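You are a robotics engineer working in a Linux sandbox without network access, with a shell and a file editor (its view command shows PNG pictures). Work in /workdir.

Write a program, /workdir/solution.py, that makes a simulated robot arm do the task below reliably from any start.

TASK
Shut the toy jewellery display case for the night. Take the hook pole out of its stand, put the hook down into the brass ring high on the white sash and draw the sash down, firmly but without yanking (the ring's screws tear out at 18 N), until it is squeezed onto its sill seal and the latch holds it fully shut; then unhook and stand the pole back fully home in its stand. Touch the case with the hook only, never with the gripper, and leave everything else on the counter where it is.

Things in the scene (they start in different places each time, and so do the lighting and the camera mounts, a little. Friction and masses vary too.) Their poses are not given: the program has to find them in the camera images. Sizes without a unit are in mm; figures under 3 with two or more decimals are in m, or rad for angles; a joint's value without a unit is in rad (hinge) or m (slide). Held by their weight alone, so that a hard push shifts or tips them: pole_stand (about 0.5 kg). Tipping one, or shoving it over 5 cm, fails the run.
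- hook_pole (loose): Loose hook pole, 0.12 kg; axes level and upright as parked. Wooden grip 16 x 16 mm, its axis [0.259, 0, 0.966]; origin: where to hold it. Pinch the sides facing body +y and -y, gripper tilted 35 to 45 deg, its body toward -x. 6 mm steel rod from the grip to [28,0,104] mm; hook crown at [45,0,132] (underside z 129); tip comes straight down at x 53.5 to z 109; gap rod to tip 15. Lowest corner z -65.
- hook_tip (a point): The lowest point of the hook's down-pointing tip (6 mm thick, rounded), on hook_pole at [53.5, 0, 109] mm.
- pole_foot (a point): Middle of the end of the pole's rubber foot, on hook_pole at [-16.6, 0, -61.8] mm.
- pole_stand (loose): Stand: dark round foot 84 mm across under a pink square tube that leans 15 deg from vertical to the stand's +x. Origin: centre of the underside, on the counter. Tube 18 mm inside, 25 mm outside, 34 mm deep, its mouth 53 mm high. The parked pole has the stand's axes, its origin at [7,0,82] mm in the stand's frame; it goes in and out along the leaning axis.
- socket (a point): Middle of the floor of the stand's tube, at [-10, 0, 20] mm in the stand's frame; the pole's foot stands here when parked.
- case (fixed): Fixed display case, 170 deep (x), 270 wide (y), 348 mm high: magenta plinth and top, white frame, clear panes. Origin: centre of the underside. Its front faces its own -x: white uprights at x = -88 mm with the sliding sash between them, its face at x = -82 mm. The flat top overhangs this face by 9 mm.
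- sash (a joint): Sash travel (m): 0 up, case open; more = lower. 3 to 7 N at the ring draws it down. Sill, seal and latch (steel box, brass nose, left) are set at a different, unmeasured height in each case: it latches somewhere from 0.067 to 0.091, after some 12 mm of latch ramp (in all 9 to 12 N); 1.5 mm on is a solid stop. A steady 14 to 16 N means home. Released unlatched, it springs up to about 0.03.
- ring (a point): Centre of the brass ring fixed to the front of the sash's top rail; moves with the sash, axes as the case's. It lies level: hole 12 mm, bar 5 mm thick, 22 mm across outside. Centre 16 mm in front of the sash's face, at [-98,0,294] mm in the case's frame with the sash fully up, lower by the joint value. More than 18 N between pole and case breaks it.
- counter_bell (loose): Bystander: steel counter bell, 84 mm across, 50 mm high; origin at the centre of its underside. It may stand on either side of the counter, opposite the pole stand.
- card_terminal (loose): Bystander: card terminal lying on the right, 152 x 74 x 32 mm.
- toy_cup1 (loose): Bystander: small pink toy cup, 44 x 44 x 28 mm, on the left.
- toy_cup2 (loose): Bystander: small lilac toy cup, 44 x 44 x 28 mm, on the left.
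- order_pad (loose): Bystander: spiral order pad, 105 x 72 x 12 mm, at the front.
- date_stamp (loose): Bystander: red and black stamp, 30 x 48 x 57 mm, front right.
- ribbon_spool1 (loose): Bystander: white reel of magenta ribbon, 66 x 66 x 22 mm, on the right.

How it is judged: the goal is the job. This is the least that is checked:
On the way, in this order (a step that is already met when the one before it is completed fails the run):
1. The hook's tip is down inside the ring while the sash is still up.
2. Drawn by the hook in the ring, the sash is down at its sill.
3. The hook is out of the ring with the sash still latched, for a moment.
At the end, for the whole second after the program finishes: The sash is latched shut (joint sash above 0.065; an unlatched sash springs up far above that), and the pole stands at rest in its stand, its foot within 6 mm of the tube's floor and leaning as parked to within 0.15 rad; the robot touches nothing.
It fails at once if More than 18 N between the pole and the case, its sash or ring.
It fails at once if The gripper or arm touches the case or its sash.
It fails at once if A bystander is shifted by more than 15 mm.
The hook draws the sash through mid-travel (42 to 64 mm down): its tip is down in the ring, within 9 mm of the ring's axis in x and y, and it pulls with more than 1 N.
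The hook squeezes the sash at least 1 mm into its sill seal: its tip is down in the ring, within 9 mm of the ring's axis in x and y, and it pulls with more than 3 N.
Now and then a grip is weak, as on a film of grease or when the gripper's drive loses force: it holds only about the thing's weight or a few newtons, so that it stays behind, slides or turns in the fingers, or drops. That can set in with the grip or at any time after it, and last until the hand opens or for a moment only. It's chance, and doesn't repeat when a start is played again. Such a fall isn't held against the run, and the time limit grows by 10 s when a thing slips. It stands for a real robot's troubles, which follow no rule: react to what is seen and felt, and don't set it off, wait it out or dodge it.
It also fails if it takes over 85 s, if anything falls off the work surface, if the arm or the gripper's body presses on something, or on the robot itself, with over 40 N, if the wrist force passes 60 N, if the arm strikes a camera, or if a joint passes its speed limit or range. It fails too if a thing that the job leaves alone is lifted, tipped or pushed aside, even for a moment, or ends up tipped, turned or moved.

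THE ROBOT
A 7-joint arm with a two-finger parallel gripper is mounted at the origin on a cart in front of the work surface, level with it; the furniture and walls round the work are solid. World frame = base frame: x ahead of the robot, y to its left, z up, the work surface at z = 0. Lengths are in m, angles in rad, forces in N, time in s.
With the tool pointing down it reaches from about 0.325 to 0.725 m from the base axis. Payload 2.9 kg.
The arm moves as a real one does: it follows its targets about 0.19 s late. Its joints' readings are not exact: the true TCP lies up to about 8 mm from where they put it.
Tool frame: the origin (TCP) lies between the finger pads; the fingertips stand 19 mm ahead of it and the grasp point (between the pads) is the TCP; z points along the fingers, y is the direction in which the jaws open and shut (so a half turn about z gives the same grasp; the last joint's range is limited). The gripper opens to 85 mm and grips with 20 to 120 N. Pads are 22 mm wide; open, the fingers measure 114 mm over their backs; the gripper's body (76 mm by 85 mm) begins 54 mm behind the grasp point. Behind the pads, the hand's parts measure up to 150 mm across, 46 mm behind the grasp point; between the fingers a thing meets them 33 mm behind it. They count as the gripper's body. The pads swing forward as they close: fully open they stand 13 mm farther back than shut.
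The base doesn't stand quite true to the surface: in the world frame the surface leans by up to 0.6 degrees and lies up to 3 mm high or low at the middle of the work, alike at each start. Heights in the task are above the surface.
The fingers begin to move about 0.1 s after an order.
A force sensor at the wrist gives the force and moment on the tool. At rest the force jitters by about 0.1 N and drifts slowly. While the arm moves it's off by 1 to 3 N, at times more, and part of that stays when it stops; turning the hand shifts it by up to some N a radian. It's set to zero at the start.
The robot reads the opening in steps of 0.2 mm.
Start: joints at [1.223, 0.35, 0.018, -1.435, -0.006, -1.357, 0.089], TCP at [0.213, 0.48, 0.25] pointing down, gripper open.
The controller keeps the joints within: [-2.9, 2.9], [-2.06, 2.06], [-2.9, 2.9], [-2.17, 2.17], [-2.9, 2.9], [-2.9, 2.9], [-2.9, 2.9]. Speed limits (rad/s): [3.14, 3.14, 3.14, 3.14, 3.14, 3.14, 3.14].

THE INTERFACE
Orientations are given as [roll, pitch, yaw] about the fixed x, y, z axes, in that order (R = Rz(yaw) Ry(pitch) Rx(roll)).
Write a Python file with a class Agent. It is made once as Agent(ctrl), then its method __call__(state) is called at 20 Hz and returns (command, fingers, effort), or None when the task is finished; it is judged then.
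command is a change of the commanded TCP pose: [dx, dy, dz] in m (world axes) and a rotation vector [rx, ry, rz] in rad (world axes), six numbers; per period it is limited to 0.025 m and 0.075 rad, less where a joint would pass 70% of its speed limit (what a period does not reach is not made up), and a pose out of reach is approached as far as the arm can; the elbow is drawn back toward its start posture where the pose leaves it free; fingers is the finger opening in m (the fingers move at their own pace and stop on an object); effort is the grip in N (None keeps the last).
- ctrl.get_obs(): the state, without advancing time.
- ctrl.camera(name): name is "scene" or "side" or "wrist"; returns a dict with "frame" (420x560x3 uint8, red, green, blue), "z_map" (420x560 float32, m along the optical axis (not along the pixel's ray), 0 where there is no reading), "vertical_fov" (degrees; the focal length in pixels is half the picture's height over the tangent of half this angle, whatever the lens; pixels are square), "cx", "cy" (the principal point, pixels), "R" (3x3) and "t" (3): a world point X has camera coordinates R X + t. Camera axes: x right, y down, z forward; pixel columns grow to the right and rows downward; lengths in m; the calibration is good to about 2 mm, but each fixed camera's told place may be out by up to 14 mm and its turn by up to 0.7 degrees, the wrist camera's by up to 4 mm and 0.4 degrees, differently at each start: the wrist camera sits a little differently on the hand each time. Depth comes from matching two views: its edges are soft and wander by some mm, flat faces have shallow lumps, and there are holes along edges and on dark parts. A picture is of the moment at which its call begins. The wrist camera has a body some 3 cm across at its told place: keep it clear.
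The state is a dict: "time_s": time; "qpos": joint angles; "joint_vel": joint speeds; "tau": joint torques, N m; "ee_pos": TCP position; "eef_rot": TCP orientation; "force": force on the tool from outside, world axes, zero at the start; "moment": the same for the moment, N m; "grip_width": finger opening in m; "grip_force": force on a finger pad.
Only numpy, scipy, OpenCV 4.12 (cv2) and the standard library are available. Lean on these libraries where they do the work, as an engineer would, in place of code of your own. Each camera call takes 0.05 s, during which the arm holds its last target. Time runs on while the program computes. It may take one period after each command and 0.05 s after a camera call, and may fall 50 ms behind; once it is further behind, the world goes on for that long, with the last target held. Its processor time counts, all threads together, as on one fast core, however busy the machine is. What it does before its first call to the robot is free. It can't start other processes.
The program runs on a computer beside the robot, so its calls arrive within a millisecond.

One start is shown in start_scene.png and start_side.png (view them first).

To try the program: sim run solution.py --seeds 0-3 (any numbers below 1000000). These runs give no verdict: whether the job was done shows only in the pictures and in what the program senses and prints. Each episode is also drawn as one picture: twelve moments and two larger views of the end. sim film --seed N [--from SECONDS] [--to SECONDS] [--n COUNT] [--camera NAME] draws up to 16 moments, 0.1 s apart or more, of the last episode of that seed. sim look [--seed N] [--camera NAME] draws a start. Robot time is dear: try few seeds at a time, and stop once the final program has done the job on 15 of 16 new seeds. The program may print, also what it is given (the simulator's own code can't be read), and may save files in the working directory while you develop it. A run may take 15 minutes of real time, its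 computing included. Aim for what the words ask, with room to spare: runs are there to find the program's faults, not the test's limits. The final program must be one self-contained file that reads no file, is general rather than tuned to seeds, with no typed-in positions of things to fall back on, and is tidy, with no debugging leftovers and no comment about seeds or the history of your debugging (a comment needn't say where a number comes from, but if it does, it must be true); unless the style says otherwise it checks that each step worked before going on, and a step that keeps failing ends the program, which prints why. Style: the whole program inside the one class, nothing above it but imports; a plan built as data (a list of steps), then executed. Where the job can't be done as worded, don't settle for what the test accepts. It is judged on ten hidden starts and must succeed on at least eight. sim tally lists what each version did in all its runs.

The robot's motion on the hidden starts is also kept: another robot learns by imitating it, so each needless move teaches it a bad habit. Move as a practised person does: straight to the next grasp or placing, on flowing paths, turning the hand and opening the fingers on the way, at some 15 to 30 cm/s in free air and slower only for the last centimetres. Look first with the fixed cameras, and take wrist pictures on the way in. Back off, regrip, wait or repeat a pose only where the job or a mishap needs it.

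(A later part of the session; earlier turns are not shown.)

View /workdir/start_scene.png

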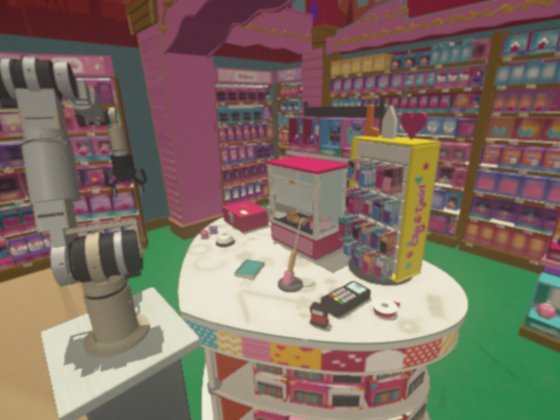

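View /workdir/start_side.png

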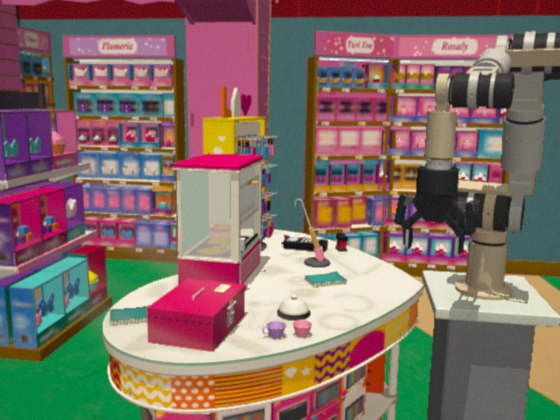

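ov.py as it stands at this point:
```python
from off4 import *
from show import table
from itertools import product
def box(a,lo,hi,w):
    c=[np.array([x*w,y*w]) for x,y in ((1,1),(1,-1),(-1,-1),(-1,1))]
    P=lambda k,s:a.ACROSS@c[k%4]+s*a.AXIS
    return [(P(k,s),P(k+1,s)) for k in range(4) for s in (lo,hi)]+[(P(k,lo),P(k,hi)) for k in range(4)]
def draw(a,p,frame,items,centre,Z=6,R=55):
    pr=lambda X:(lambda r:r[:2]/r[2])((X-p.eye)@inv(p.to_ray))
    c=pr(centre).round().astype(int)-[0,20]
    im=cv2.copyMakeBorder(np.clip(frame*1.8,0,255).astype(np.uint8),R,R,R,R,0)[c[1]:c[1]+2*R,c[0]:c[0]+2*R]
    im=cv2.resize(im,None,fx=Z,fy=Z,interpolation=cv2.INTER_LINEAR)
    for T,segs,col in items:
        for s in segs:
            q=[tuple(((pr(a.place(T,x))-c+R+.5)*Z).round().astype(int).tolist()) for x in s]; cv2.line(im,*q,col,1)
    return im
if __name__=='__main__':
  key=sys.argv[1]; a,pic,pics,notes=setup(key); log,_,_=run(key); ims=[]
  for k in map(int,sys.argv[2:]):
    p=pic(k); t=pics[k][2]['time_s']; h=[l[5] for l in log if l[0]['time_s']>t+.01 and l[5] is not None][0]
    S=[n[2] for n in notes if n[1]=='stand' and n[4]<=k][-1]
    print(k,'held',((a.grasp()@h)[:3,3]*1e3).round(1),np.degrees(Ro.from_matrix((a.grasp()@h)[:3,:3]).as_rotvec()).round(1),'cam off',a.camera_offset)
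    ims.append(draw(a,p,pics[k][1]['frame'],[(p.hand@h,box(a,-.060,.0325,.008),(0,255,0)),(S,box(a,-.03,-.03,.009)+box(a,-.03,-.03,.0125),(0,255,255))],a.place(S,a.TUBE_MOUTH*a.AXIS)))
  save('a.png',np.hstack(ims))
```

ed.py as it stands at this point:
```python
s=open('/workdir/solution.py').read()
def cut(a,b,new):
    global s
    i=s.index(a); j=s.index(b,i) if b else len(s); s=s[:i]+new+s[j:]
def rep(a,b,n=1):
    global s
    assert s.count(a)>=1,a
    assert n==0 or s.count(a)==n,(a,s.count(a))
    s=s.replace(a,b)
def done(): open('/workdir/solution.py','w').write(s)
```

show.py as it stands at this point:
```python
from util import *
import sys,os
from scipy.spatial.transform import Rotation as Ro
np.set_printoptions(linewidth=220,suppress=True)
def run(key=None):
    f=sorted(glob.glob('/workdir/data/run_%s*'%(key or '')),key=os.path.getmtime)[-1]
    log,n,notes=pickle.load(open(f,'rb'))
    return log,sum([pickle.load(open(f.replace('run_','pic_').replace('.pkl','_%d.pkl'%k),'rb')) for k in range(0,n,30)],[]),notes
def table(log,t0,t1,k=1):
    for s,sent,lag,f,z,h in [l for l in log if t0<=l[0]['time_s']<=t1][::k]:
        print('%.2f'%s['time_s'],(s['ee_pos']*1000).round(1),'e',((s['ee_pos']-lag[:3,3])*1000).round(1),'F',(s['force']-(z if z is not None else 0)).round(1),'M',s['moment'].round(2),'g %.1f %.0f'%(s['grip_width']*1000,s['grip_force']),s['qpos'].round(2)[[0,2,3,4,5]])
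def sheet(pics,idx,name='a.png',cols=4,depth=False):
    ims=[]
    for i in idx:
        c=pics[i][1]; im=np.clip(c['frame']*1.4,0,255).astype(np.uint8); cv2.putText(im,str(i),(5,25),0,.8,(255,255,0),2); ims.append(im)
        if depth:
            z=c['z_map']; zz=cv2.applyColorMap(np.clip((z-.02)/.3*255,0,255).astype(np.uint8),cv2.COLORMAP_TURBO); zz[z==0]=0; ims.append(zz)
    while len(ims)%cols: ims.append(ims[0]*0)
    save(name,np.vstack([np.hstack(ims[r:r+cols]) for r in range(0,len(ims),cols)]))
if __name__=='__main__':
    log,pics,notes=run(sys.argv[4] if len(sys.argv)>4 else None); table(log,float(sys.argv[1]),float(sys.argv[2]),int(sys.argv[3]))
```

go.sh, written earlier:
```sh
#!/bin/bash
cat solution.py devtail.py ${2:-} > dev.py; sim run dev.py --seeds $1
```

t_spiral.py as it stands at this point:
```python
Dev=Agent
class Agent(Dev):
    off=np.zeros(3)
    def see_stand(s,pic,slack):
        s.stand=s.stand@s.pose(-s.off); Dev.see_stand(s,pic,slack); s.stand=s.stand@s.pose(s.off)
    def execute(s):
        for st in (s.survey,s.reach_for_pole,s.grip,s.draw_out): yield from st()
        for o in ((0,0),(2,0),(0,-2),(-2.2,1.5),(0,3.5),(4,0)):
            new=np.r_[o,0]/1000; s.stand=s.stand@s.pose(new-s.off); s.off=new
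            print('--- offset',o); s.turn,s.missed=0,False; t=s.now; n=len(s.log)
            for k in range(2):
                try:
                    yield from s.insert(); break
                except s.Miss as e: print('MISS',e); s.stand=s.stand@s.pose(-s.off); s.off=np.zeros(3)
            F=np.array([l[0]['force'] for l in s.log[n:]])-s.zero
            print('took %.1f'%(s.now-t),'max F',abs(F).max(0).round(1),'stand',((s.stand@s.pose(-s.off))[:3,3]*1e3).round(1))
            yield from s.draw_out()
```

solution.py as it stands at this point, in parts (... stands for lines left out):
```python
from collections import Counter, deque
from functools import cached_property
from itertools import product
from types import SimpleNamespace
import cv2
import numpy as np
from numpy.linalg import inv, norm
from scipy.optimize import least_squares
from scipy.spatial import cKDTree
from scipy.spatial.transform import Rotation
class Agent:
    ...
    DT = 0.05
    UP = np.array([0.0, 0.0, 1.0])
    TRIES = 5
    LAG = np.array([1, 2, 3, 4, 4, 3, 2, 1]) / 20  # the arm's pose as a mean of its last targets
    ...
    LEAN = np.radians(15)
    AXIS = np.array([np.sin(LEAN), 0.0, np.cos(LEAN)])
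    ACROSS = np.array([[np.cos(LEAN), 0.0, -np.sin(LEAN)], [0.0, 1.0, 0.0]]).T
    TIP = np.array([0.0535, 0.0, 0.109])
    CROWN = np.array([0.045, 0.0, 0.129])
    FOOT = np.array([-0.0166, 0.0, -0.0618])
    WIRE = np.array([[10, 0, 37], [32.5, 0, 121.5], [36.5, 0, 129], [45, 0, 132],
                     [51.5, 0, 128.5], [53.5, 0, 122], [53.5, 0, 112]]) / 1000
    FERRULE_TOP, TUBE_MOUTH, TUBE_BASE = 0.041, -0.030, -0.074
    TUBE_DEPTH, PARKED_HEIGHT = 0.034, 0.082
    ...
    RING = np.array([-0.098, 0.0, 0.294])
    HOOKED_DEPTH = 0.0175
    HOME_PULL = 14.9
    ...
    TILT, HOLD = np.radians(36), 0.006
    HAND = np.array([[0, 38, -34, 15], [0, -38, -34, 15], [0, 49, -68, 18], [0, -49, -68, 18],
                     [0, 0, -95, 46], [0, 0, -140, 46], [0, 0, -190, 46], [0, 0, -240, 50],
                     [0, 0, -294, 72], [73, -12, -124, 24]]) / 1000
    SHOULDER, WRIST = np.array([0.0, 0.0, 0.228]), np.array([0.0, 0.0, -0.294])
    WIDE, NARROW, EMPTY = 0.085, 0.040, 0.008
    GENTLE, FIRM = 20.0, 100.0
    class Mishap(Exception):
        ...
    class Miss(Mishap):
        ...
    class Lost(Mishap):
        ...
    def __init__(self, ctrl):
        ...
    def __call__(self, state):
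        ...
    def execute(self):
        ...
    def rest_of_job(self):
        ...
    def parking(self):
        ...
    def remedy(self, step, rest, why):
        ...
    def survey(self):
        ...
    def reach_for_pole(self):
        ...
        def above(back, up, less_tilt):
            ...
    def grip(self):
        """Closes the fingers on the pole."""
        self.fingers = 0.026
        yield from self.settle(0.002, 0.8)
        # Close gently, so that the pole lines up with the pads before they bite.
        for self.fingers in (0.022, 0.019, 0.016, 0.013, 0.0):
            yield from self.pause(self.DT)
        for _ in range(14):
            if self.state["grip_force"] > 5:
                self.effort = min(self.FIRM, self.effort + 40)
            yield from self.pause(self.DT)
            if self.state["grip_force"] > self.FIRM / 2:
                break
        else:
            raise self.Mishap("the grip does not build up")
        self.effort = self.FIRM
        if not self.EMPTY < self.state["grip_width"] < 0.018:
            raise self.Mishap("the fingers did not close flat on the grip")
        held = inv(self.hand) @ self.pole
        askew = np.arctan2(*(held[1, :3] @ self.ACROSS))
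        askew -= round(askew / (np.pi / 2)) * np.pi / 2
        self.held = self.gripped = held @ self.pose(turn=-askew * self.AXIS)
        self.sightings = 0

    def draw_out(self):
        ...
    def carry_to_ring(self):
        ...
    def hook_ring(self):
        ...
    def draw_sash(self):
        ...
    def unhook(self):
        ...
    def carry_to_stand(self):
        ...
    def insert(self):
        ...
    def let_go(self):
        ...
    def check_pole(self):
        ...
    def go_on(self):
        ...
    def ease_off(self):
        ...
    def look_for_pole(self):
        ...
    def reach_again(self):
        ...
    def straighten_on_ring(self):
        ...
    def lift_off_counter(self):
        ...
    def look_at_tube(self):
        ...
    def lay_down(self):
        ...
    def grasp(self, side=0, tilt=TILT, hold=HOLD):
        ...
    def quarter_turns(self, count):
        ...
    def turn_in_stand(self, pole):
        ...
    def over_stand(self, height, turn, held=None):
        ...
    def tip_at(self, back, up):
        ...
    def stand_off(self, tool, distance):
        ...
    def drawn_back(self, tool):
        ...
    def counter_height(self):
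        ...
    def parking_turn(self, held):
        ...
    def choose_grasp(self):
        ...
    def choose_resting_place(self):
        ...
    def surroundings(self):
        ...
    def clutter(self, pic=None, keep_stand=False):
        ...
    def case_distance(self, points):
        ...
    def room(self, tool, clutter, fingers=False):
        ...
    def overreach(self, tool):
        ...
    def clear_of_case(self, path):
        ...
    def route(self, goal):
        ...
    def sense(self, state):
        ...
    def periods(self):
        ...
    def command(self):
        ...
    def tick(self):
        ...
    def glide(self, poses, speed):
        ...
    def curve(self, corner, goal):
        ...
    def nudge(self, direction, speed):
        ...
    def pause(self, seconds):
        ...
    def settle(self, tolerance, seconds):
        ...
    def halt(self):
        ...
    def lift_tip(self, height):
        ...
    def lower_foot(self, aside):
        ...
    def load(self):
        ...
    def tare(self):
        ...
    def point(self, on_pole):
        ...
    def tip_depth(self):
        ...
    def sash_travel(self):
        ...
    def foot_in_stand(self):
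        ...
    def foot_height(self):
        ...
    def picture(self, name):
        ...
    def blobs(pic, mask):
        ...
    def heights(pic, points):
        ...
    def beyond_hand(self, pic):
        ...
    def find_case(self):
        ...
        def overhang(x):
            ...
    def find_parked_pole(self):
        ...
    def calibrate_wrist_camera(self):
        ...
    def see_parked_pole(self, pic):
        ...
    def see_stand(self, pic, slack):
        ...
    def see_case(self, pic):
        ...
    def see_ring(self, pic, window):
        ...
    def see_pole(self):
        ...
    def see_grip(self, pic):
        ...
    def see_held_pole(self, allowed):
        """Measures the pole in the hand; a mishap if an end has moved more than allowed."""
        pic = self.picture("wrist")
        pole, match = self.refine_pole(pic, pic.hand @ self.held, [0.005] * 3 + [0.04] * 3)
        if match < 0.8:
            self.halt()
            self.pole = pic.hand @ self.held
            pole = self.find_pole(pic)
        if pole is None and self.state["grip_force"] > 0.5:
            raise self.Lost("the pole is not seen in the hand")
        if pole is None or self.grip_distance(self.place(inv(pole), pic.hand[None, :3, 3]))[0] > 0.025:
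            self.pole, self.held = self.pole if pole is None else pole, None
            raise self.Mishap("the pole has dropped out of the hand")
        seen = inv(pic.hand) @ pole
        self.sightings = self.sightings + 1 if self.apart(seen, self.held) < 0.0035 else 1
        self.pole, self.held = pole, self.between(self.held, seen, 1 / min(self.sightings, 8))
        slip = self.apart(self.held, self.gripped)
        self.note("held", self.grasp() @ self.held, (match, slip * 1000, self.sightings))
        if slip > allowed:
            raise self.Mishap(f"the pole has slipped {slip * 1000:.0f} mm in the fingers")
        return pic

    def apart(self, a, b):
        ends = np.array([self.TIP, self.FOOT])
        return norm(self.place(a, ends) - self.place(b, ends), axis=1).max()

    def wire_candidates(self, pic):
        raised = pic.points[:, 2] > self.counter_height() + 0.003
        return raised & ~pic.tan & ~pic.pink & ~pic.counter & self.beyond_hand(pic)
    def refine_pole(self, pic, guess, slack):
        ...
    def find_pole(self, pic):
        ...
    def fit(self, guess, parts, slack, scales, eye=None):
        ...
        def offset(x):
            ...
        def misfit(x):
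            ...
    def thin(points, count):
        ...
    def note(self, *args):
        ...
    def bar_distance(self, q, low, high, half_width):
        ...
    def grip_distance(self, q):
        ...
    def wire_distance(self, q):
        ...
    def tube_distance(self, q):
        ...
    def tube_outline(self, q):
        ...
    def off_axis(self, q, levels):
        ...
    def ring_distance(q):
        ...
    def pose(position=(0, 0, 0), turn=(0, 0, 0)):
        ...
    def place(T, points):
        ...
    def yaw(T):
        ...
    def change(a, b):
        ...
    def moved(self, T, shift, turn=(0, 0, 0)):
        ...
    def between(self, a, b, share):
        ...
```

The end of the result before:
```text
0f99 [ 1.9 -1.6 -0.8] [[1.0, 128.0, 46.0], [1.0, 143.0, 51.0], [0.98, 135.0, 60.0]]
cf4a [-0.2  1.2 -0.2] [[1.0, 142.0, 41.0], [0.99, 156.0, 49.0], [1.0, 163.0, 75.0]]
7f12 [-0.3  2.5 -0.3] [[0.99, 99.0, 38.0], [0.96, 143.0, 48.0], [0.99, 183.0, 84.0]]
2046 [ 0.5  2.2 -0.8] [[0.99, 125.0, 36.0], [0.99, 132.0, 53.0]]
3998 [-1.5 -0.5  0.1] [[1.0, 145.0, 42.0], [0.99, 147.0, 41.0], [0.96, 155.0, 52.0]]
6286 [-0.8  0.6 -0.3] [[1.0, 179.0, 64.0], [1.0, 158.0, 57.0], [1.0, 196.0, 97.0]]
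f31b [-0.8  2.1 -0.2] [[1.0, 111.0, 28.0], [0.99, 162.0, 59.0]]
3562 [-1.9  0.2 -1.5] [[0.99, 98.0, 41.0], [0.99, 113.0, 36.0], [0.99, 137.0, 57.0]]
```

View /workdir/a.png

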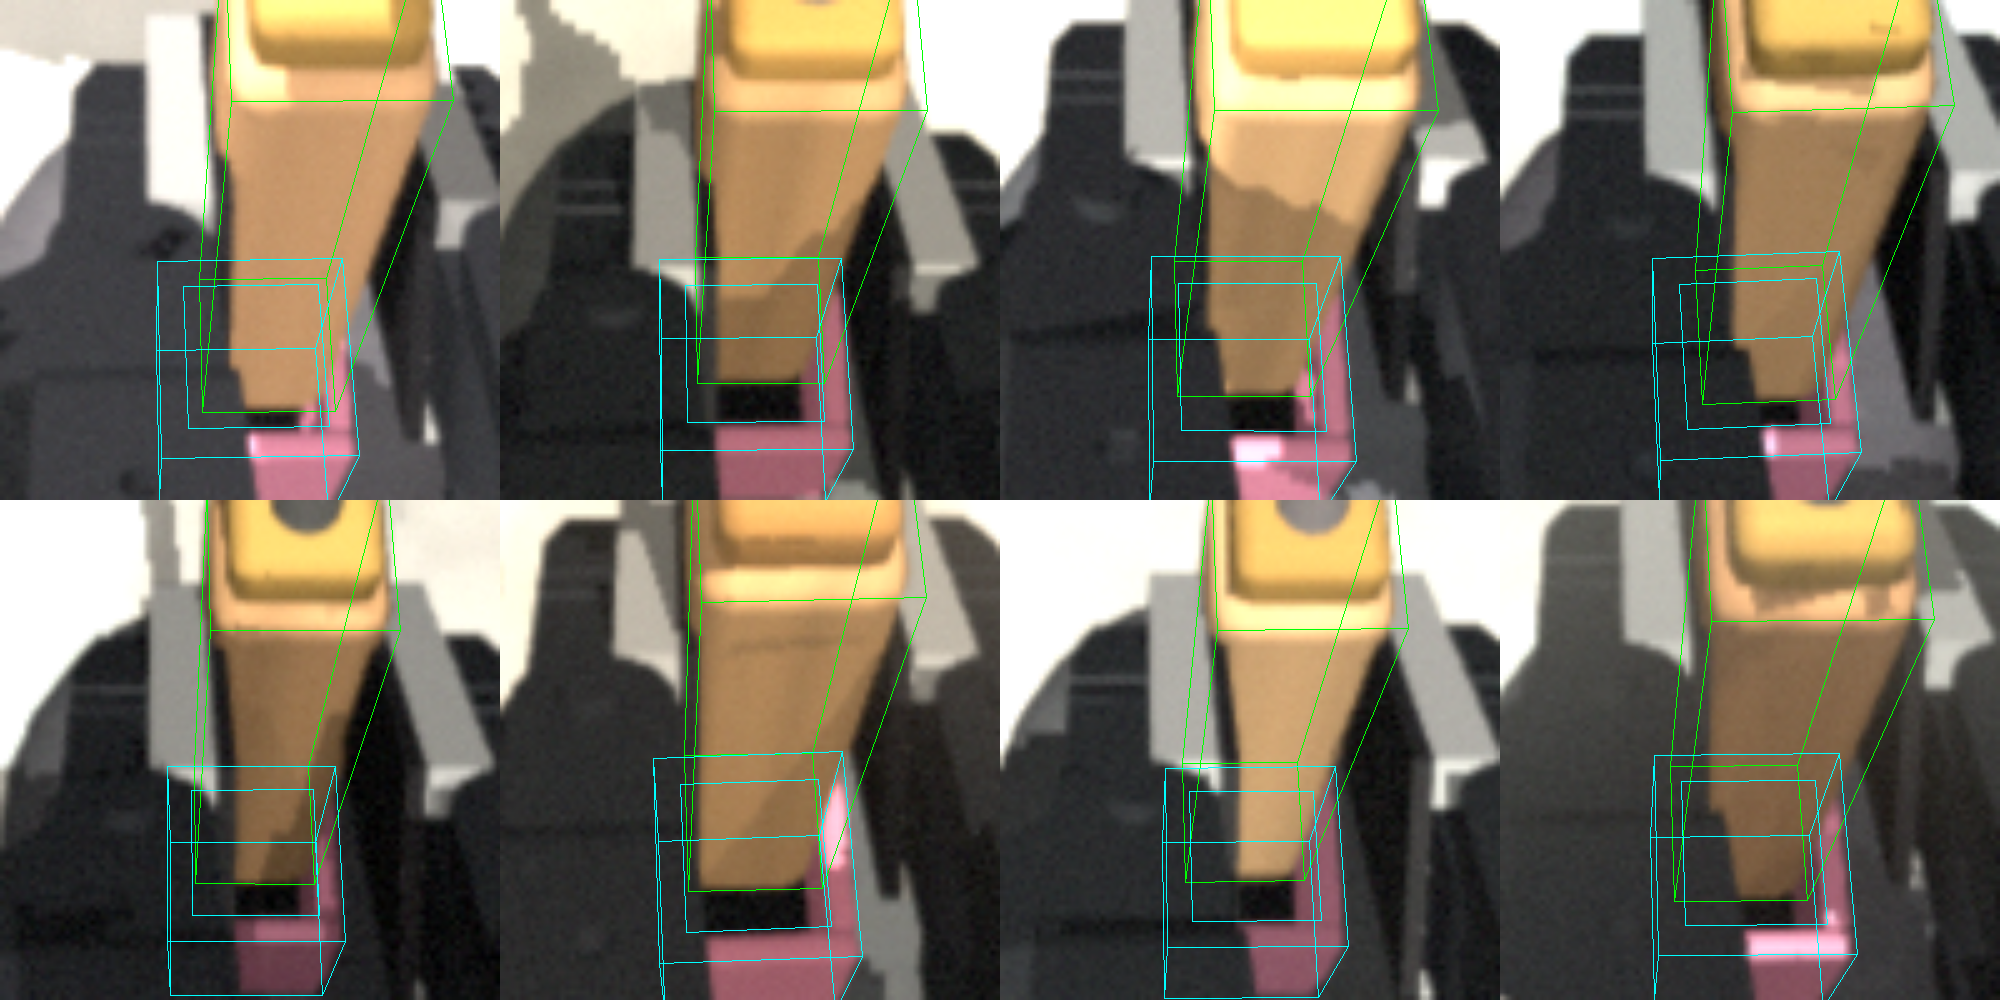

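```bash
cd /workdir && cat > ov4.py <<'EOF'
from ov import *
def edges(a,p,T,frame):
    # sub-pixel edges of the wood along lines across it, at several levels of the near face
    hsv=cv2.cvtColor(frame,cv2.COLOR_RGB2HSV); f=frame.astype(np.float32); g=f[...,1]-f[...,2]+0.3*(f[...,0]-f[...,1])*0
    out=[]
    for s in (0.025,0.0,-0.03,-0.055):
        ys=np.linspace(-.014,.014,141); X=a.place(T,s*a.AXIS-.008*a.ACROSS[:,0]+ys[:,None]*[0,1,0]); r=(X-p.eye)@inv(p.to_ray)
        m=cv2.remap(p.tan_image.astype(np.float32),(r[:,0]/r[:,2]).astype(np.float32)[None],(r[:,1]/r[:,2]).astype(np.float32)[None],1)[0]>.5
        out.append((ys[m].min()*1e3,ys[m].max()*1e3) if m.any() else (0,0))
    return np.array(out)
for key,ks in (('0f99',(6,7,8)),('cf4a',(24,25,26)),('7f12',(30,31,32)),('2046',(23,24,25)),('3998',(23,24,25)),('6286',(40,41,42)),('f31b',(23,24,25)),('3562',(49,50,51)),('b16f',(5,6,7))):
    a,pic,pics,notes=setup(key); log,_,_=run(key)
    a.sightings=0; t=pics[ks[0]][2]['time_s']; a.held=a.gripped=[l[5] for l in log if l[0]['time_s']>t+.01 and l[5] is not None][0]; a.halt=lambda:0
    for k in ks: pic(k); p=a.see_held_pole(np.inf)
    h=a.held; n=h[:3,1]; s=np.sign(n[1]); R=Ro.align_vectors([[0,s,0]],[n])[0].as_matrix(); h2=h.copy(); h2[:3,:3]=R@h[:3,:3]; h2[1,3]=0
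    e=edges(a,p,p.hand@h,pics[k][1]['frame']); e2=edges(a,p,p.hand@h2,pics[k][1]['frame'])
    p4=pic(4); T=a.refine_pole(p4,a.pole,[.005]*3+[.02,.02,.01])[0]; e4=edges(a,p4,T,pics[4][1]['frame'])
    print(key,'fit right',e[:,0].round(1),'left',e[:2,1].round(1),'| centred right',e2[:,0].round(1),'left',e2[:2,1].round(1),'| parked width',(e4[:2,1]-e4[:2,0]).round(1),'mid',(e4[:2].mean(1)).round(1))
EOF
python3 ov4.py
```

```text
0f99 fit right [-6.6 -6.4 -5.8 -5.2] left [8.8 6.8] | centred right [-7.  -7.2 -6.8 -6.4] left [8.4 6. ] | parked width [15.4 15.2] mid [1.5 1.6]
cf4a fit right [-6.  -5.8 -5.  -5. ] left [9.2 7.2] | centred right [-7.  -6.8 -6.2 -6.2] left [8.2 6.2] | parked width [14.8 15. ] mid [-1.8 -1.3]
7f12 fit right [-6.6 -6.4 -6.  -5.6] left [8.2 7.2] | centred right [-7.2 -7.  -6.4 -6. ] left [7.8 6.6] | parked width [14.8 15. ] mid [-2.4 -2.5]
2046 fit right [-6.4 -6.4 -5.6 -4.6] left [7.8 6.4] | centred right [-7.  -7.2 -7.  -6.2] left [7.2 5.4] | parked width [16.4 16. ] mid [-0.6 -0.4]
3998 fit right [-6.2 -6.4 -6.6 -6. ] left [6.4 4.6] | centred right [-6.2 -6.6 -7.  -6.6] left [6.4 4.4] | parked width [15.6 14.8] mid [1.6 2. ]
6286 fit right [-6.8 -6.  -5.2 -5.4] left [8.2 7.4] | centred right [-7.6 -6.8 -6.4 -6.6] left [7.6 6.6] | parked width [15. 15.] mid [0.3 0.5]
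f31b fit right [-6.  -6.4 -5.8 -5.6] left [6.8 4.6] | centred right [-6.6 -6.8 -6.  -5.6] left [6.2 4.2] | parked width [15.2 14.6] mid [-3.  -3.3]
3562 fit right [-6.2 -6.2 -5.8 -5.6] left [7.6 6.4] | centred right [-6.6 -6.8 -6.6 -6.4] left [7.2 5.8] | parked width [13.6 15. ] mid [-2.6 -2.9]
b16f fit right [-6.8 -5.6 -5.4 -3.8] left [8.  7.2] | centred right [-7.4 -6.4 -6.2 -5. ] left [7.4 6.4] | parked width [0 0] mid [0. 0.]
```

```bash
cd /workdir && cat > e11.py <<'EOF'
from ed import *
cut('''        held = inv(self.hand) @ self.pole
        askew''','''        self.sightings = 0

    def draw_out''','''        self.held = self.gripped = self.squared(inv(self.hand) @ self.pole)
''')
rep('''        seen = inv(pic.hand) @ pole
''','''        seen = inv(pic.hand) @ pole
        if self.apart(seen, self.squared(seen)) < 0.004:
            seen = self.squared(seen)
''')
rep('''    def apart(self, a, b):
''','''    def squared(self, held):
        """The pole's pose in the tool frame, set flat and midway between the pads."""
        faces = held[:3, :3] @ self.ACROSS
        face = faces[:, np.argmax(abs(faces[1]))]
        return self.moved(held, (0, -held[1, 3], 0), np.cross(face, (0, np.sign(face[1]), 0)))

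    def apart(self, a, b):
        """How far the pole's ends lie apart between two of its poses."""
''')
done()
EOF
python3 e11.py; sed -i 's/for o in ((0,0),(2,0),(0,-2),(-2.2,1.5),(0,3.5),(4,0)):/for o in ((0,0),(1.3,0),(-1.3,0),(0,1.3),(0,-1.3),(-2.2,-2)):/' t_spiral.py; ./go.sh 11 t_spiral.py | cut -c1-150
```

```text
seed 11: ran (59.33 s, 0.12 s of it while the program computed)
  peaks (forces smoothed over 0.04 s; joint_speed as a share of its limit): {'wrist_N': 11.1, 'joint_speed': 0.34}
  printed:
    0.33 case [694.4  52.7   0. ] [ 0.   0.  -7.9] 0 pic 2 cpu 7
    0.33 pole [533.3 275.   82. ] [0. 0. 0.] 0 pic 2 cpu 11
    1.82 rough [526.5 280.5  82. ] [0.1 4.2 0.6] 0.99 pic 3 cpu 43
    2.23 parked [526.9 281.1  82.1] [-0.   4.4  0.1] 0.99 pic 4 cpu 63
    4.42 held [ 0.7 -0.  -0.5] [-0.   0.1 -0. ] [0.99 0.67 1.  ] pic 5 cpu 23
    --- offset (0, 0)
    6.38 foot [-0.3  0.1  0.1] [0. 0. 0.] 0 pic 8 cpu 102
    7.62 touch -0.0007
    took 3.1 max F [1.1 1.6 3.1] stand [523.4 281.2  82.3]
    --- offset (1.3, 0)
    9.97 foot [ 0.1 -0.4 -0. ] [0. 0. 0.] 0 pic 12 cpu 97
    11.22 touch -0.0011
    took 2.9 max F [0.8 1.1 1.7] stand [521.9 278.6  82.1]
    --- offset (-1.3, 0)
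    13.57 foot [ 0.4 -0.8 -0.1] [0. 0. 0.] 0 pic 16 cpu 98
    13.62 foot [ 0.5 -0.8 -0.1] [0. 0. 0.] 0 pic 16 cpu 101
    13.68 touch 0.0295
    13.7 s, insert: the pole has caught on the tube
    15.12 touch 0.0331
    15.1 s, insert: the pole has caught on the tube
    17.27 touch 0.0291
    17.3 s, insert: the pole has caught on the tube
    19.18 foot [-0.2 -2.5  0. ] [0. 0. 0.] 0 pic 16 cpu 420
    19.32 touch 0.0288
    19.3 s, insert: the pole has caught on the tube
    20.88 touch 0.0325
    20.9 s, insert: the pole has caught on the tube
    MISS the foot does not go into the tube
    25.62 foot [ 1.  -1.3 -0.3] [0. 0. 0.] 0 pic 20 cpu 137
    25.73 touch 0.0293
    25.7 s, insert: the pole has caught on the tube
    27.18 touch 0.0330
    27.2 s, insert: the pole has caught on the tube
    29.27 touch 0.0328
    29.3 s, insert: the pole has caught on the tube
    31.12 touch 0.0320
    31.1 s, insert: the pole has caught on the tube
    33.02 touch 0.0320
    33.0 s, insert: the pole has caught on the tube
    MISS the foot does not go into the tube
    took 21.8 max F [ 3.2  2.7 12.2] stand [516.4 273.6  81.9]
    --- offset (0, 1.3)
    35.92 foot [ 0.1 -0.6 -0. ] [0. 0. 0.] 0 pic 24 cpu 83
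    37.17 touch -0.0008
    took 3.0 max F [1.4 1.3 2.9] stand [510.2 270.1  81.9]
    --- offset (0, -1.3)
    39.52 foot [ 0.3  0.  -0.1] [0. 0. 0.] 0 pic 28 cpu 85
    39.62 touch 0.0293
    39.6 s, insert: the pole has caught on the tube
    41.27 touch 0.0324
    41.3 s, insert: the pole has caught on the tube
    43.27 touch 0.0326
    43.3 s, insert: the pole has caught on the tube
    45.33 touch 0.0318
    45.3 s, insert: the pole has caught on the tube
    46.92 touch 0.0318
    46.9 s, insert: the pole has caught on the tube
    MISS the foot does not go into the tube
    51.02 foot [-0.1 -0.3  0. ] [0. 0. 0.] 0 pic 32 cpu 106
    51.08 foot [-0.  -0.4  0. ] [0. 0. 0.] 0 pic 32 cpu 109
    52.27 touch -0.0009
    took 14.4 max F [ 2.8  3.5 13.5] stand [502.8 267.7  81.7]
    --- offset (-2.2, -2)
    54.48 touch 0.0336
    54.5 s, insert: the pole has caught on the tube
    56.17 foot [ 0.8  2.4 -0.2] [0. 0. 0.] 0 pic 36 cpu 173
    57.33 touch -0.0006
    took 4.4 max F [1.4 1.3 6.5] stand [501.2 265.   81.6]
    saved 0f99f2
seed 11 drawn, picture: /workdir/pics/film_49_11.png
1 run
```

```bash
cd /workdir && python3 show.py 7.3 9.0 1 0f99 | cut -c1-100; echo; python3 show.py 13.4 17.4 1 0f99 | cut -c1-100; python3 - <<'EOF'
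from show import *
log,pics,notes=run('0f99')
for n in notes:
    if n[1]=='stand': print(round(n[0],2),(n[2][:3,3]*1000).round(1),np.round(n[3],2),n[4])
EOF
```

```text
7.33 [525.1 281.3  92. ] e [-0.1  0.1  0.1] F [-0.2 -0.  -0.3] M [-0.01  0.53 -0.01] g 14.3 99 [ 1.2
7.38 [524.9 281.3  91.1] e [-0.1  0.1  0.2] F [ 0.1  0.1 -0.4] M [ 0.    0.53 -0.01] g 14.3 99 [ 1.2
7.42 [524.7 281.3  90.2] e [-0.   0.1  0.2] F [-0.1 -0.1  0. ] M [ 0.    0.53 -0.  ] g 14.3 99 [ 1.2
7.47 [524.5 281.2  89.4] e [-0.   0.1  0.1] F [-0.  -0.2  0. ] M [0.   0.53 0.01] g 14.3 99 [ 1.24 -
7.53 [524.3 281.2  88.7] e [-0.   0.   0.1] F [ 0.  -0.2 -0.1] M [-0.    0.54 -0.  ] g 14.3 99 [ 1.2
7.58 [524.2 281.2  88. ] e [0.  0.  0.1] F [-0.7 -0.2  3.1] M [-0.03  0.31 -0.  ] g 14.3 99 [ 1.25 -
7.62 [524.4 281.3  87.9] e [0.4 0.1 0.7] F [-1.6 -0.6  5.4] M [-0.05  0.38 -0.03] g 14.5 99 [ 1.25 -
7.67 [524.5 281.5  87.8] e [0.7 0.3 1. ] F [-1.8 -0.2  8.1] M [-0.07  0.23 -0.03] g 14.5 100 [ 1.25 
7.72 [524.4 281.7  87.9] e [0.6 0.6 1.1] F [-0.3 -0.5  6.5] M [-0.07  0.01 -0.04] g 14.5 100 [ 1.25 
7.78 [524.4 281.7  87.9] e [0.4 0.5 0.7] F [ 0.2 -0.1  6.6] M [-0.02 -0.04 -0.01] g 14.5 100 [ 1.25 
7.83 [524.4 281.3  87.9] e [ 0.1  0.2 -0.6] F [0.8 0.  6.7] M [ 0.02 -0.13  0.02] g 14.5 100 [ 1.25 
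7.88 [524.2 281.2  88. ] e [-0.6  0.  -2.5] F [1.9 1.6 1.5] M [0.28 0.07 0.12] g 14.3 99 [ 1.25 -0.6
7.92 [523.1 279.7  89. ] e [-2.5 -1.4 -4.3] F [-0.3 -0.5 -2. ] M [ 0.07  0.37 -0.  ] g 14.3 99 [ 1.2
7.97 [523.1 279.4  92.3] e [-3.4 -1.8 -4.4] F [-0.4 -0.1 -0.5] M [-0.03  0.52 -0.03] g 14.3 99 [ 1.2
8.03 [524.6 280.6  97.6] e [-3.  -0.5 -3.1] F [-0.3 -0.4 -0.3] M [0.   0.53 0.  ] g 14.3 99 [ 1.25 -
8.07 [526.3 281.4 103. ] e [-2.4  0.2 -2.1] F [-0.6 -0.4 -0.2] M [-0.19  0.54 -0.09] g 14.3 99 [ 1.2
8.12 [528.3 281.4 108.2] e [-1.7  0.3 -1.5] F [ 0.1 -1.4 -0.5] M [-0.12  0.56 -0.06] g 14.3 99 [ 1.2
8.18 [530.5 281.1 113.4] e [-2.  -0.1 -5.6] F [ 0.8  0.  -0.1] M [-0.05  0.52 -0.02] g 14.3 99 [ 1.2
8.28 [534.5 279.8 123. ] e [ 0.8 -1.4 -0.6] F [ 0.7 -0.9  0.8] M [0.01 0.47 0.  ] g 14.3 99 [ 1.22 -
8.32 [535.9 278.7 126.9] e [ 1.  -2.4 -1.2] F [ 0.2 -0.6 -1. ] M [-0.01  0.56 -0.01] g 14.3 99 [ 1.2
8.38 [537.4 278.  131.7] e [ 1.3 -3.2 -0.8] F [-0.4 -1.5 -0. ] M [-0.06  0.51 -0.04] g 14.3 99 [ 1.2
8.43 [538.6 278.6 136.7] e [ 1.4 -2.6 -0.1] F [-0.6  0.2  0.3] M [-0.01  0.51 -0.  ] g 14.3 99 [ 1.2
8.47 [539.7 279.4 140.9] e [ 1.3 -1.8  0.1] F [ 0.5  0.3 -0. ] M [0.01 0.51 0.01] g 14.3 99 [ 1.2  -
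8.53 [540.5 279.8 144.1] e [ 1.2 -1.4  0.1] F [ 0.2 -0.1 -0.1] M [-0.01  0.48 -0.  ] g 14.3 99 [ 1.2
8.57 [540.8 280.1 145.7] e [ 0.9 -1.1 -0.3] F [-0.  -0.2  0.2] M [-0.    0.49 -0.01] g 14.3 99 [ 1.2
8.62 [540.8 280.4 145.9] e [ 0.5 -0.8 -0.4] F [-0.   0.   0.2] M [0.01 0.5  0.  ] g 14.3 99 [ 1.2  -
8.72 [540.5 281.1 145.7] e [ 0.4 -0.   0.8] F [-0.3  0.4 -0. ] M [0.01 0.52 0.  ] g 14.3 99 [ 1.2  -
8.78 [540.9 281.7 145.8] e [1.2 0.5 2.9] F [-0.5 -0.3  0. ] M [-0.03  0.55 -0.02] g 14.3 99 [ 1.2  -
8.82 [541.4 282.7 145.4] e [2.2 1.6 4.4] F [ 0.8 -0.2  1.2] M [0.01 0.41 0.  ] g 14.3 99 [ 1.2  -0.6
8.88 [540.3 282.9 142.5] e [1.5 2.  3.6] F [ 0.6 -0.3  0.4] M [0.02 0.54 0.01] g 14.3 99 [ 1.2  -0.6
8.93 [538.9 282.7 139.4] e [1.2 2.3 4. ] F [ 0.  -0.6  0.6] M [-0.01  0.52 -0.01] g 14.3 99 [ 1.2  -

13.43 [529.3 276.2 119.5] e [ 0.2 -0.4  0. ] F [ 0.3  0.1 -0.2] M [0.01 0.53 0.  ] g 14.3 99 [ 1.24 
13.47 [529.2 276.2 118.9] e [ 0.2 -0.5  0. ] F [ 0.   0.1 -0.1] M [0.   0.53 0.01] g 14.3 99 [ 1.24 
13.53 [529.  276.1 118.2] e [ 0.3 -0.5  0.1] F [-0.  -0.2  0.4] M [0.01 0.53 0.01] g 14.3 99 [ 1.24 
13.57 [528.9 276.1 117.6] e [ 0.3 -0.5  0.1] F [-0.1 -0.2  0. ] M [0.   0.53 0.01] g 14.3 99 [ 1.24 
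13.62 [528.9 276.2 117.1] e [ 0.5 -0.5  0.3] F [ 0.1 -0.3  2.1] M [-0.07  0.3  -0.02] g 14.3 99 [ 1.
13.68 [529.1 276.2 116.9] e [ 0.9 -0.4  0.8] F [ 0.1 -0.2  3.7] M [-0.06  0.17 -0.01] g 14.3 99 [ 1.
13.72 [529.4 276.1 116.7] e [ 1.3 -0.5  1. ] F [ 0.2 -0.1  5.5] M [-0.04  0.    0.  ] g 14.3 100 [ 1
13.78 [528.7 275.7 115.6] e [ 0.7 -0.9  0.2] F [ 0.2  1.2 -0.5] M [0.28 0.5  0.11] g 14.3 99 [ 1.25 
13.82 [528.5 275.8 115.7] e [ 0.5 -0.8  0.2] F [-0.4  0.4  0.4] M [0.01 0.51 0.  ] g 14.3 99 [ 1.25 
13.88 [528.4 275.8 115.4] e [ 0.1 -0.8 -0.5] F [ 0.   0.9 -0.8] M [0.23 0.53 0.1 ] g 14.3 99 [ 1.25 
13.93 [528.1 275.7 115.5] e [-0.4 -1.  -1.2] F [1.1 1.3 0.2] M [0.2  0.29 0.1 ] g 14.3 99 [ 1.25 -0.
13.97 [527.3 275.3 115. ] e [-1.5 -1.5 -2.4] F [ 1.2  0.8 -0.3] M [0.17 0.39 0.07] g 14.3 99 [ 1.25 
14.03 [526.8 275.1 114.8] e [-2.3 -1.8 -3.5] F [ 0.6  0.3 -0.2] M [0.04 0.4  0.01] g 14.3 99 [ 1.25 
14.07 [527.1 275.3 115.3] e [-2.4 -1.7 -3.8] F [-0.2 -0.  -0.1] M [ 0.    0.57 -0.02] g 14.3 99 [ 1.
14.12 [528.  275.7 116.8] e [-1.9 -1.4 -3.1] F [-0.1 -0.  -0. ] M [ 0.    0.54 -0.  ] g 14.3 99 [ 1.
14.18 [529.  276.3 118.6] e [-1.2 -1.  -2.2] F [-0.  -0.1  0.1] M [0.01 0.51 0.01] g 14.3 99 [ 1.24 
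14.22 [529.8 276.8 120.1] e [-0.6 -0.6 -1.3] F [0.2 0.4 0.2] M [ 0.01  0.52 -0.  ] g 14.3 99 [ 1.24 
14.28 [530.4 277.  121.2] e [-0.3 -0.5 -0.8] F [0.1 0.3 0.2] M [ 0.    0.51 -0.01] g 14.3 99 [ 1.24 
14.32 [530.8 277.1 122. ] e [-0.1 -0.5 -0.5] F [-0.   0.1  0. ] M [0.01 0.51 0.01] g 14.3 99 [ 1.24 
14.38 [531.1 277.1 122.4] e [-0.  -0.5 -0.4] F [-0.2 -0.2 -0.1] M [-0.    0.52  0.  ] g 14.3 99 [ 1.
14.43 [531.2 277.  122.7] e [ 0.1 -0.6 -0.2] F [-0.3 -0.1  0.1] M [0.   0.52 0.  ] g 14.3 99 [ 1.24 
14.47 [531.4 276.9 122.8] e [ 0.2 -0.8 -0.1] F [-0.1 -0.1  0.3] M [ 0.    0.51 -0.  ] g 14.3 99 [ 1.
14.53 [531.5 276.7 122.7] e [ 0.4 -1.  -0. ] F [-0.1 -0.4  0.3] M [-0.01  0.52  0.  ] g 14.3 99 [ 1.
14.57 [531.6 276.5 122.7] e [ 0.6 -1.2  0.2] F [-0.1 -0.5  0.3] M [0.   0.52 0.  ] g 14.3 99 [ 1.23 
14.62 [531.8 276.3 122.6] e [ 0.8 -1.4  0.7] F [ 0.1 -0.2  0.2] M [ 0.    0.54 -0.01] g 14.3 99 [ 1.
14.68 [531.9 276.  122.7] e [ 1.1 -1.7  1.3] F [-0.3 -0.3  0.6] M [-0.02  0.54 -0.01] g 14.3 99 [ 1.
14.72 [532.3 276.2 122.8] e [ 1.7 -1.5  2. ] F [-0.   0.1  0.3] M [ 0.    0.52 -0.  ] g 14.3 99 [ 1.
14.78 [532.6 276.5 123.1] e [ 2.1 -1.2  2.7] F [ 0.3 -0.6  0.4] M [-0.03  0.51 -0.03] g 14.3 99 [ 1.
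14.82 [532.6 277.5 123.2] e [ 2.2 -0.2  3.2] F [-0.1  0.3  0.2] M [0.01 0.53 0.01] g 14.3 99 [ 1.23 
14.88 [532.6 278.3 123.4] e [2.2 0.6 3.6] F [-0.1  0.2  0.5] M [-0.    0.52  0.  ] g 14.3 99 [ 1.23 
14.93 [532.4 278.8 123.1] e [2.1 1.1 3.6] F [0.5 0.3 1. ] M [0.02 0.49 0.03] g 14.3 99 [ 1.24 -0.65 
14.97 [531.7 278.7 122.1] e [1.4 1.  2.7] F [ 0.4 -0.3  0.3] M [0.   0.55 0.01] g 14.3 99 [ 1.24 -0.
15.03 [531.  278.5 121.1] e [0.8 0.8 1.8] F [-0.  -0.3  0.1] M [-0.02  0.54 -0.01] g 14.3 99 [ 1.24 
15.07 [530.7 278.5 120.4] e [0.5 0.8 1.3] F [ 0.5 -0.8  2.3] M [-0.07  0.23 -0.06] g 14.3 99 [ 1.24 
15.12 [530.7 278.9 120.2] e [0.6 1.2 1.3] F [ 0.7 -1.   4.5] M [-0.11  0.03 -0.07] g 14.3 99 [ 1.24 
15.18 [530.7 279.4 120. ] e [0.6 1.7 1.2] F [ 1.  -1.4  7.1] M [-0.29 -0.27 -0.13] g 14.3 100 [ 1.24
15.22 [530.7 279.4 119.8] e [0.6 1.7 1.1] F [ 1.3 -1.9  8.4] M [-0.32 -0.49 -0.15] g 14.3 100 [ 1.24
15.28 [530.6 279.5 119.8] e [0.5 1.9 1.1] F [ 1.9 -2.3  8.4] M [-0.41 -0.58 -0.2 ] g 14.3 100 [ 1.24
15.32 [530.5 279.5 119.8] e [0.4 2.  0.8] F [ 2. -2.  8.] M [-0.36 -0.56 -0.16] g 14.3 100 [ 1.24 -0
15.38 [530.5 279.5 119.8] e [0.3 2.1 0.4] F [ 2.  -1.7  7.7] M [-0.31 -0.51 -0.15] g 14.3 100 [ 1.24
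15.43 [530.5 279.5 119.8] e [ 0.2  2.4 -0.1] F [ 1.8 -1.5  7.7] M [-0.3  -0.47 -0.15] g 14.3 100 [ 1
15.47 [530.5 279.5 119.8] e [-0.   2.7 -0.7] F [ 1.6 -1.5  7.5] M [-0.26 -0.46 -0.12] g 14.3 100 [ 1
15.53 [530.5 279.6 119.8] e [-0.2  3.  -1.4] F [ 1.6 -1.1  7.4] M [-0.23 -0.44 -0.11] g 14.3 100 [ 1
15.57 [530.5 279.6 119.8] e [-0.3  3.3 -1.9] F [ 1.9 -1.   7.3] M [-0.15 -0.48 -0.08] g 14.3 100 [ 1
15.62 [529.3 278.8 118.5] e [-1.7  2.8 -3.8] F [ 0.3 -0.3 -0.7] M [-0.04  0.62 -0.03] g 14.3 99 [ 1.
15.68 [528.7 278.4 118.5] e [-2.4  2.7 -4.1] F [ 0.2 -0.6  0.6] M [-0.04  0.52 -0.02] g 14.3 99 [ 1.
15.72 [528.5 278.4 118.9] e [-2.6  2.7 -4. ] F [ 0.4 -0.4  0.3] M [ 0.01  0.55 -0.01] g 14.3 99 [ 1.
15.78 [528.5 278.1 119.4] e [-2.7  2.6 -3.6] F [ 0.5 -0.6  0.2] M [0.02 0.53 0.  ] g 14.3 99 [ 1.24 
15.82 [528.6 277.7 120.1] e [-2.6  2.2 -3. ] F [-0.1 -0.4  0.2] M [ 0.01  0.54 -0.  ] g 14.3 99 [ 1.
15.88 [528.8 277.2 120.8] e [-2.4  1.7 -2.3] F [ 0.1 -0.9  0.4] M [-0.    0.52 -0.01] g 14.3 99 [ 1.
15.93 [528.9 276.7 121.3] e [-2.3  1.2 -1.8] F [ 0.2 -0.6  0.3] M [-0.    0.52 -0.  ] g 14.3 99 [ 1.
15.97 [529.1 276.2 121.7] e [-2.1  0.7 -1.4] F [ 0.2 -0.  -0. ] M [ 0.    0.52 -0.  ] g 14.3 99 [ 1.
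16.02 [529.3 275.6 121.8] e [-1.9  0.1 -1.2] F [ 0.3 -0.2  0.2] M [ 0.    0.53 -0.  ] g 14.3 99 [ 1.
16.07 [529.5 275.  122. ] e [-1.7 -0.4 -1.1] F [-0.  -0.   0.2] M [ 0.    0.53 -0.  ] g 14.3 99 [ 1.
16.12 [529.8 274.5 122. ] e [-1.5 -1.  -1.1] F [ 0.3 -0.2 -0.2] M [ 0.    0.53 -0.01] g 14.3 99 [ 1.
16.18 [530.  274.  122.1] e [-1.2 -1.5 -1. ] F [ 0.3 -0.2  0.2] M [ 0.    0.52 -0.01] g 14.3 99 [ 1.
16.23 [530.2 273.5 122.2] e [-1.  -2.  -0.9] F [ 0.1 -0.5 -0.4] M [-0.01  0.55 -0.01] g 14.3 99 [ 1.
16.27 [530.8 273.3 122.6] e [-0.5 -2.2 -0.5] F [ 0.1 -0.1 -0.3] M [-0.    0.53 -0.  ] g 14.3 99 [ 1.
16.32 [531.4 273.2 123. ] e [ 0.2 -2.3 -0.1] F [ 0.3  0.1 -0.1] M [-0.    0.52  0.  ] g 14.3 99 [ 1.
16.38 [531.7 273.2 123.3] e [ 0.5 -2.3  0.2] F [ 0.3  0.2 -0.1] M [-0.    0.52 -0.  ] g 14.3 99 [ 1.
16.43 [532.  273.3 123.5] e [ 0.8 -2.2  0.5] F [-0.1  0.3 -0.1] M [0.01 0.53 0.  ] g 14.3 99 [ 1.23 
16.48 [532.1 273.2 123.6] e [ 0.9 -2.3  0.6] F [-0.2 -0.  -0.3] M [-0.01  0.53 -0.  ] g 14.3 99 [ 1.
16.52 [532.1 273.1 123.6] e [ 1.  -2.3  0.7] F [-0.   0.1 -0.2] M [0.01 0.53 0.  ] g 14.3 99 [ 1.23 
16.57 [532.2 273.1 123.6] e [ 1.  -2.4  0.8] F [-0.   0.1 -0.3] M [0.   0.53 0.01] g 14.3 99 [ 1.23 
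16.62 [532.2 273.1 123.6] e [ 1.1 -2.4  0.9] F [-0.   0.1 -0.4] M [ 0.    0.53 -0.01] g 14.3 99 [ 1.
16.68 [532.2 273.1 123.6] e [ 1.1 -2.4  1.2] F [-0.1  0.2 -0.2] M [0.01 0.53 0.  ] g 14.3 99 [ 1.23 
16.73 [532.2 273.1 123.6] e [ 1.2 -2.4  1.5] F [-0.2  0.1 -0.3] M [-0.    0.51 -0.  ] g 14.3 99 [ 1.
16.77 [532.3 273.3 123.7] e [ 1.4 -2.2  1.9] F [-0.5 -0.  -0.4] M [-0.01  0.56 -0.02] g 14.3 99 [ 1.
16.82 [532.6 273.9 124. ] e [ 1.9 -1.6  2.7] F [-0.4  0.2 -0.3] M [-0.    0.52  0.01] g 14.3 99 [ 1.
16.88 [532.9 274.5 124.2] e [ 2.4 -1.   3.5] F [-0.1  0.4 -0.3] M [0.   0.53 0.01] g 14.3 99 [ 1.23 
16.93 [533.3 275.  124.4] e [ 2.9 -0.5  4.4] F [-0.1  0.2  0.4] M [-0.01  0.49  0.  ] g 14.3 99 [ 1.
16.98 [533.3 275.5 123.7] e [3.1 0.  4.5] F [ 0.3  0.5 -0. ] M [0.02 0.5  0.03] g 14.3 99 [ 1.23 -0.
17.02 [532.7 275.4 122.3] e [ 2.7 -0.1  3.7] F [-0.1 -0.1 -0.1] M [0.   0.52 0.  ] g 14.3 99 [ 1.23 
17.07 [531.8 275.  120.6] e [ 2.  -0.5  2.6] F [-0.5 -0.3 -0.4] M [ 0.    0.53 -0.  ] g 14.3 99 [ 1.
17.12 [531.1 274.9 119. ] e [ 1.4 -0.7  1.8] F [-0.2 -0.4 -0.3] M [ 0.01  0.53 -0.02] g 14.3 99 [ 1.
17.18 [530.4 274.9 117.6] e [ 0.9 -0.6  1. ] F [-0.3 -0.9 -0.3] M [-0.01  0.54 -0.01] g 14.3 99 [ 1.
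17.23 [529.9 275.1 116.5] e [ 0.6 -0.4  0.6] F [-0.4 -0.8  2.2] M [-0.1   0.23 -0.03] g 14.3 99 [ 1.
17.27 [530.1 275.7 116.3] e [1.  0.2 1. ] F [ 0.4 -1.5  5.8] M [-0.25 -0.22 -0.11] g 14.3 99 [ 1.24 
17.32 [530.3 276.4 116.1] e [1.3 0.9 1.4] F [ 0.8 -2.1  9.6] M [-0.41 -0.69 -0.17] g 14.3 100 [ 1.24
17.38 [530.3 276.7 116.1] e [1.4 1.2 1.6] F [ 0.9 -2.1  9. ] M [-0.47 -0.65 -0.19] g 14.3 100 [ 1.24
2.23 [523.1 281.4  83. ] [  1. 281. 147.] 4
4.88 [523.9 280.6  82.5] [  0.99 107.    31.  ] 6
5.17 [523.6 281.   82.4] [  1. 135.  49.] 7
5.47 [523.4 281.2  82.3] [  1. 105.  40.] 8
8.68 [522.1 278.8  82.3] [  1. 124.  38.] 10
8.97 [521.8 278.9  82.2] [  1. 153.  66.] 11
9.28 [521.9 278.6  82.1] [  1. 159.  63.] 12
12.22 [521.3 276.9  82.2] [  0.99 107.    30.  ] 14
12.53 [521.1 276.9  82.2] [  0.99 159.    72.  ] 15
12.82 [521.1 276.7  82.1] [  1. 146.  63.] 16
22.57 [516.4 273.7  81.5] [  1. 250. 316.] 17
23.98 [516.4 273.6  81.9] [  1. 155.  61.] 20
34.52 [510.6 270.3  82.1] [  0.99 166.    49.  ] 22
34.92 [510.3 270.2  82. ] [  0.98 173.    85.  ] 23
35.23 [510.2 270.1  81.9] [  1. 152.  76.] 24
38.17 [509.2 268.8  82. ] [  1. 123.  43.] 26
38.48 [509.1 268.9  81.9] [  1. 139.  60.] 27
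38.77 [509.  268.7  81.8] [  0.99 139.    62.  ] 28
48.62 [502.7 267.9  81.2] [  1. 253. 342.] 29
50.02 [502.8 267.7  81.7] [  0.99 144.    66.  ] 32
53.27 [501.5 265.4  81.8] [  0.99 105.    42.  ] 34
53.58 [501.2 265.1  81.8] [  0.99 155.    69.  ] 35
53.88 [501.2 265.   81.6] [  0.99 118.    51.  ] 36
```

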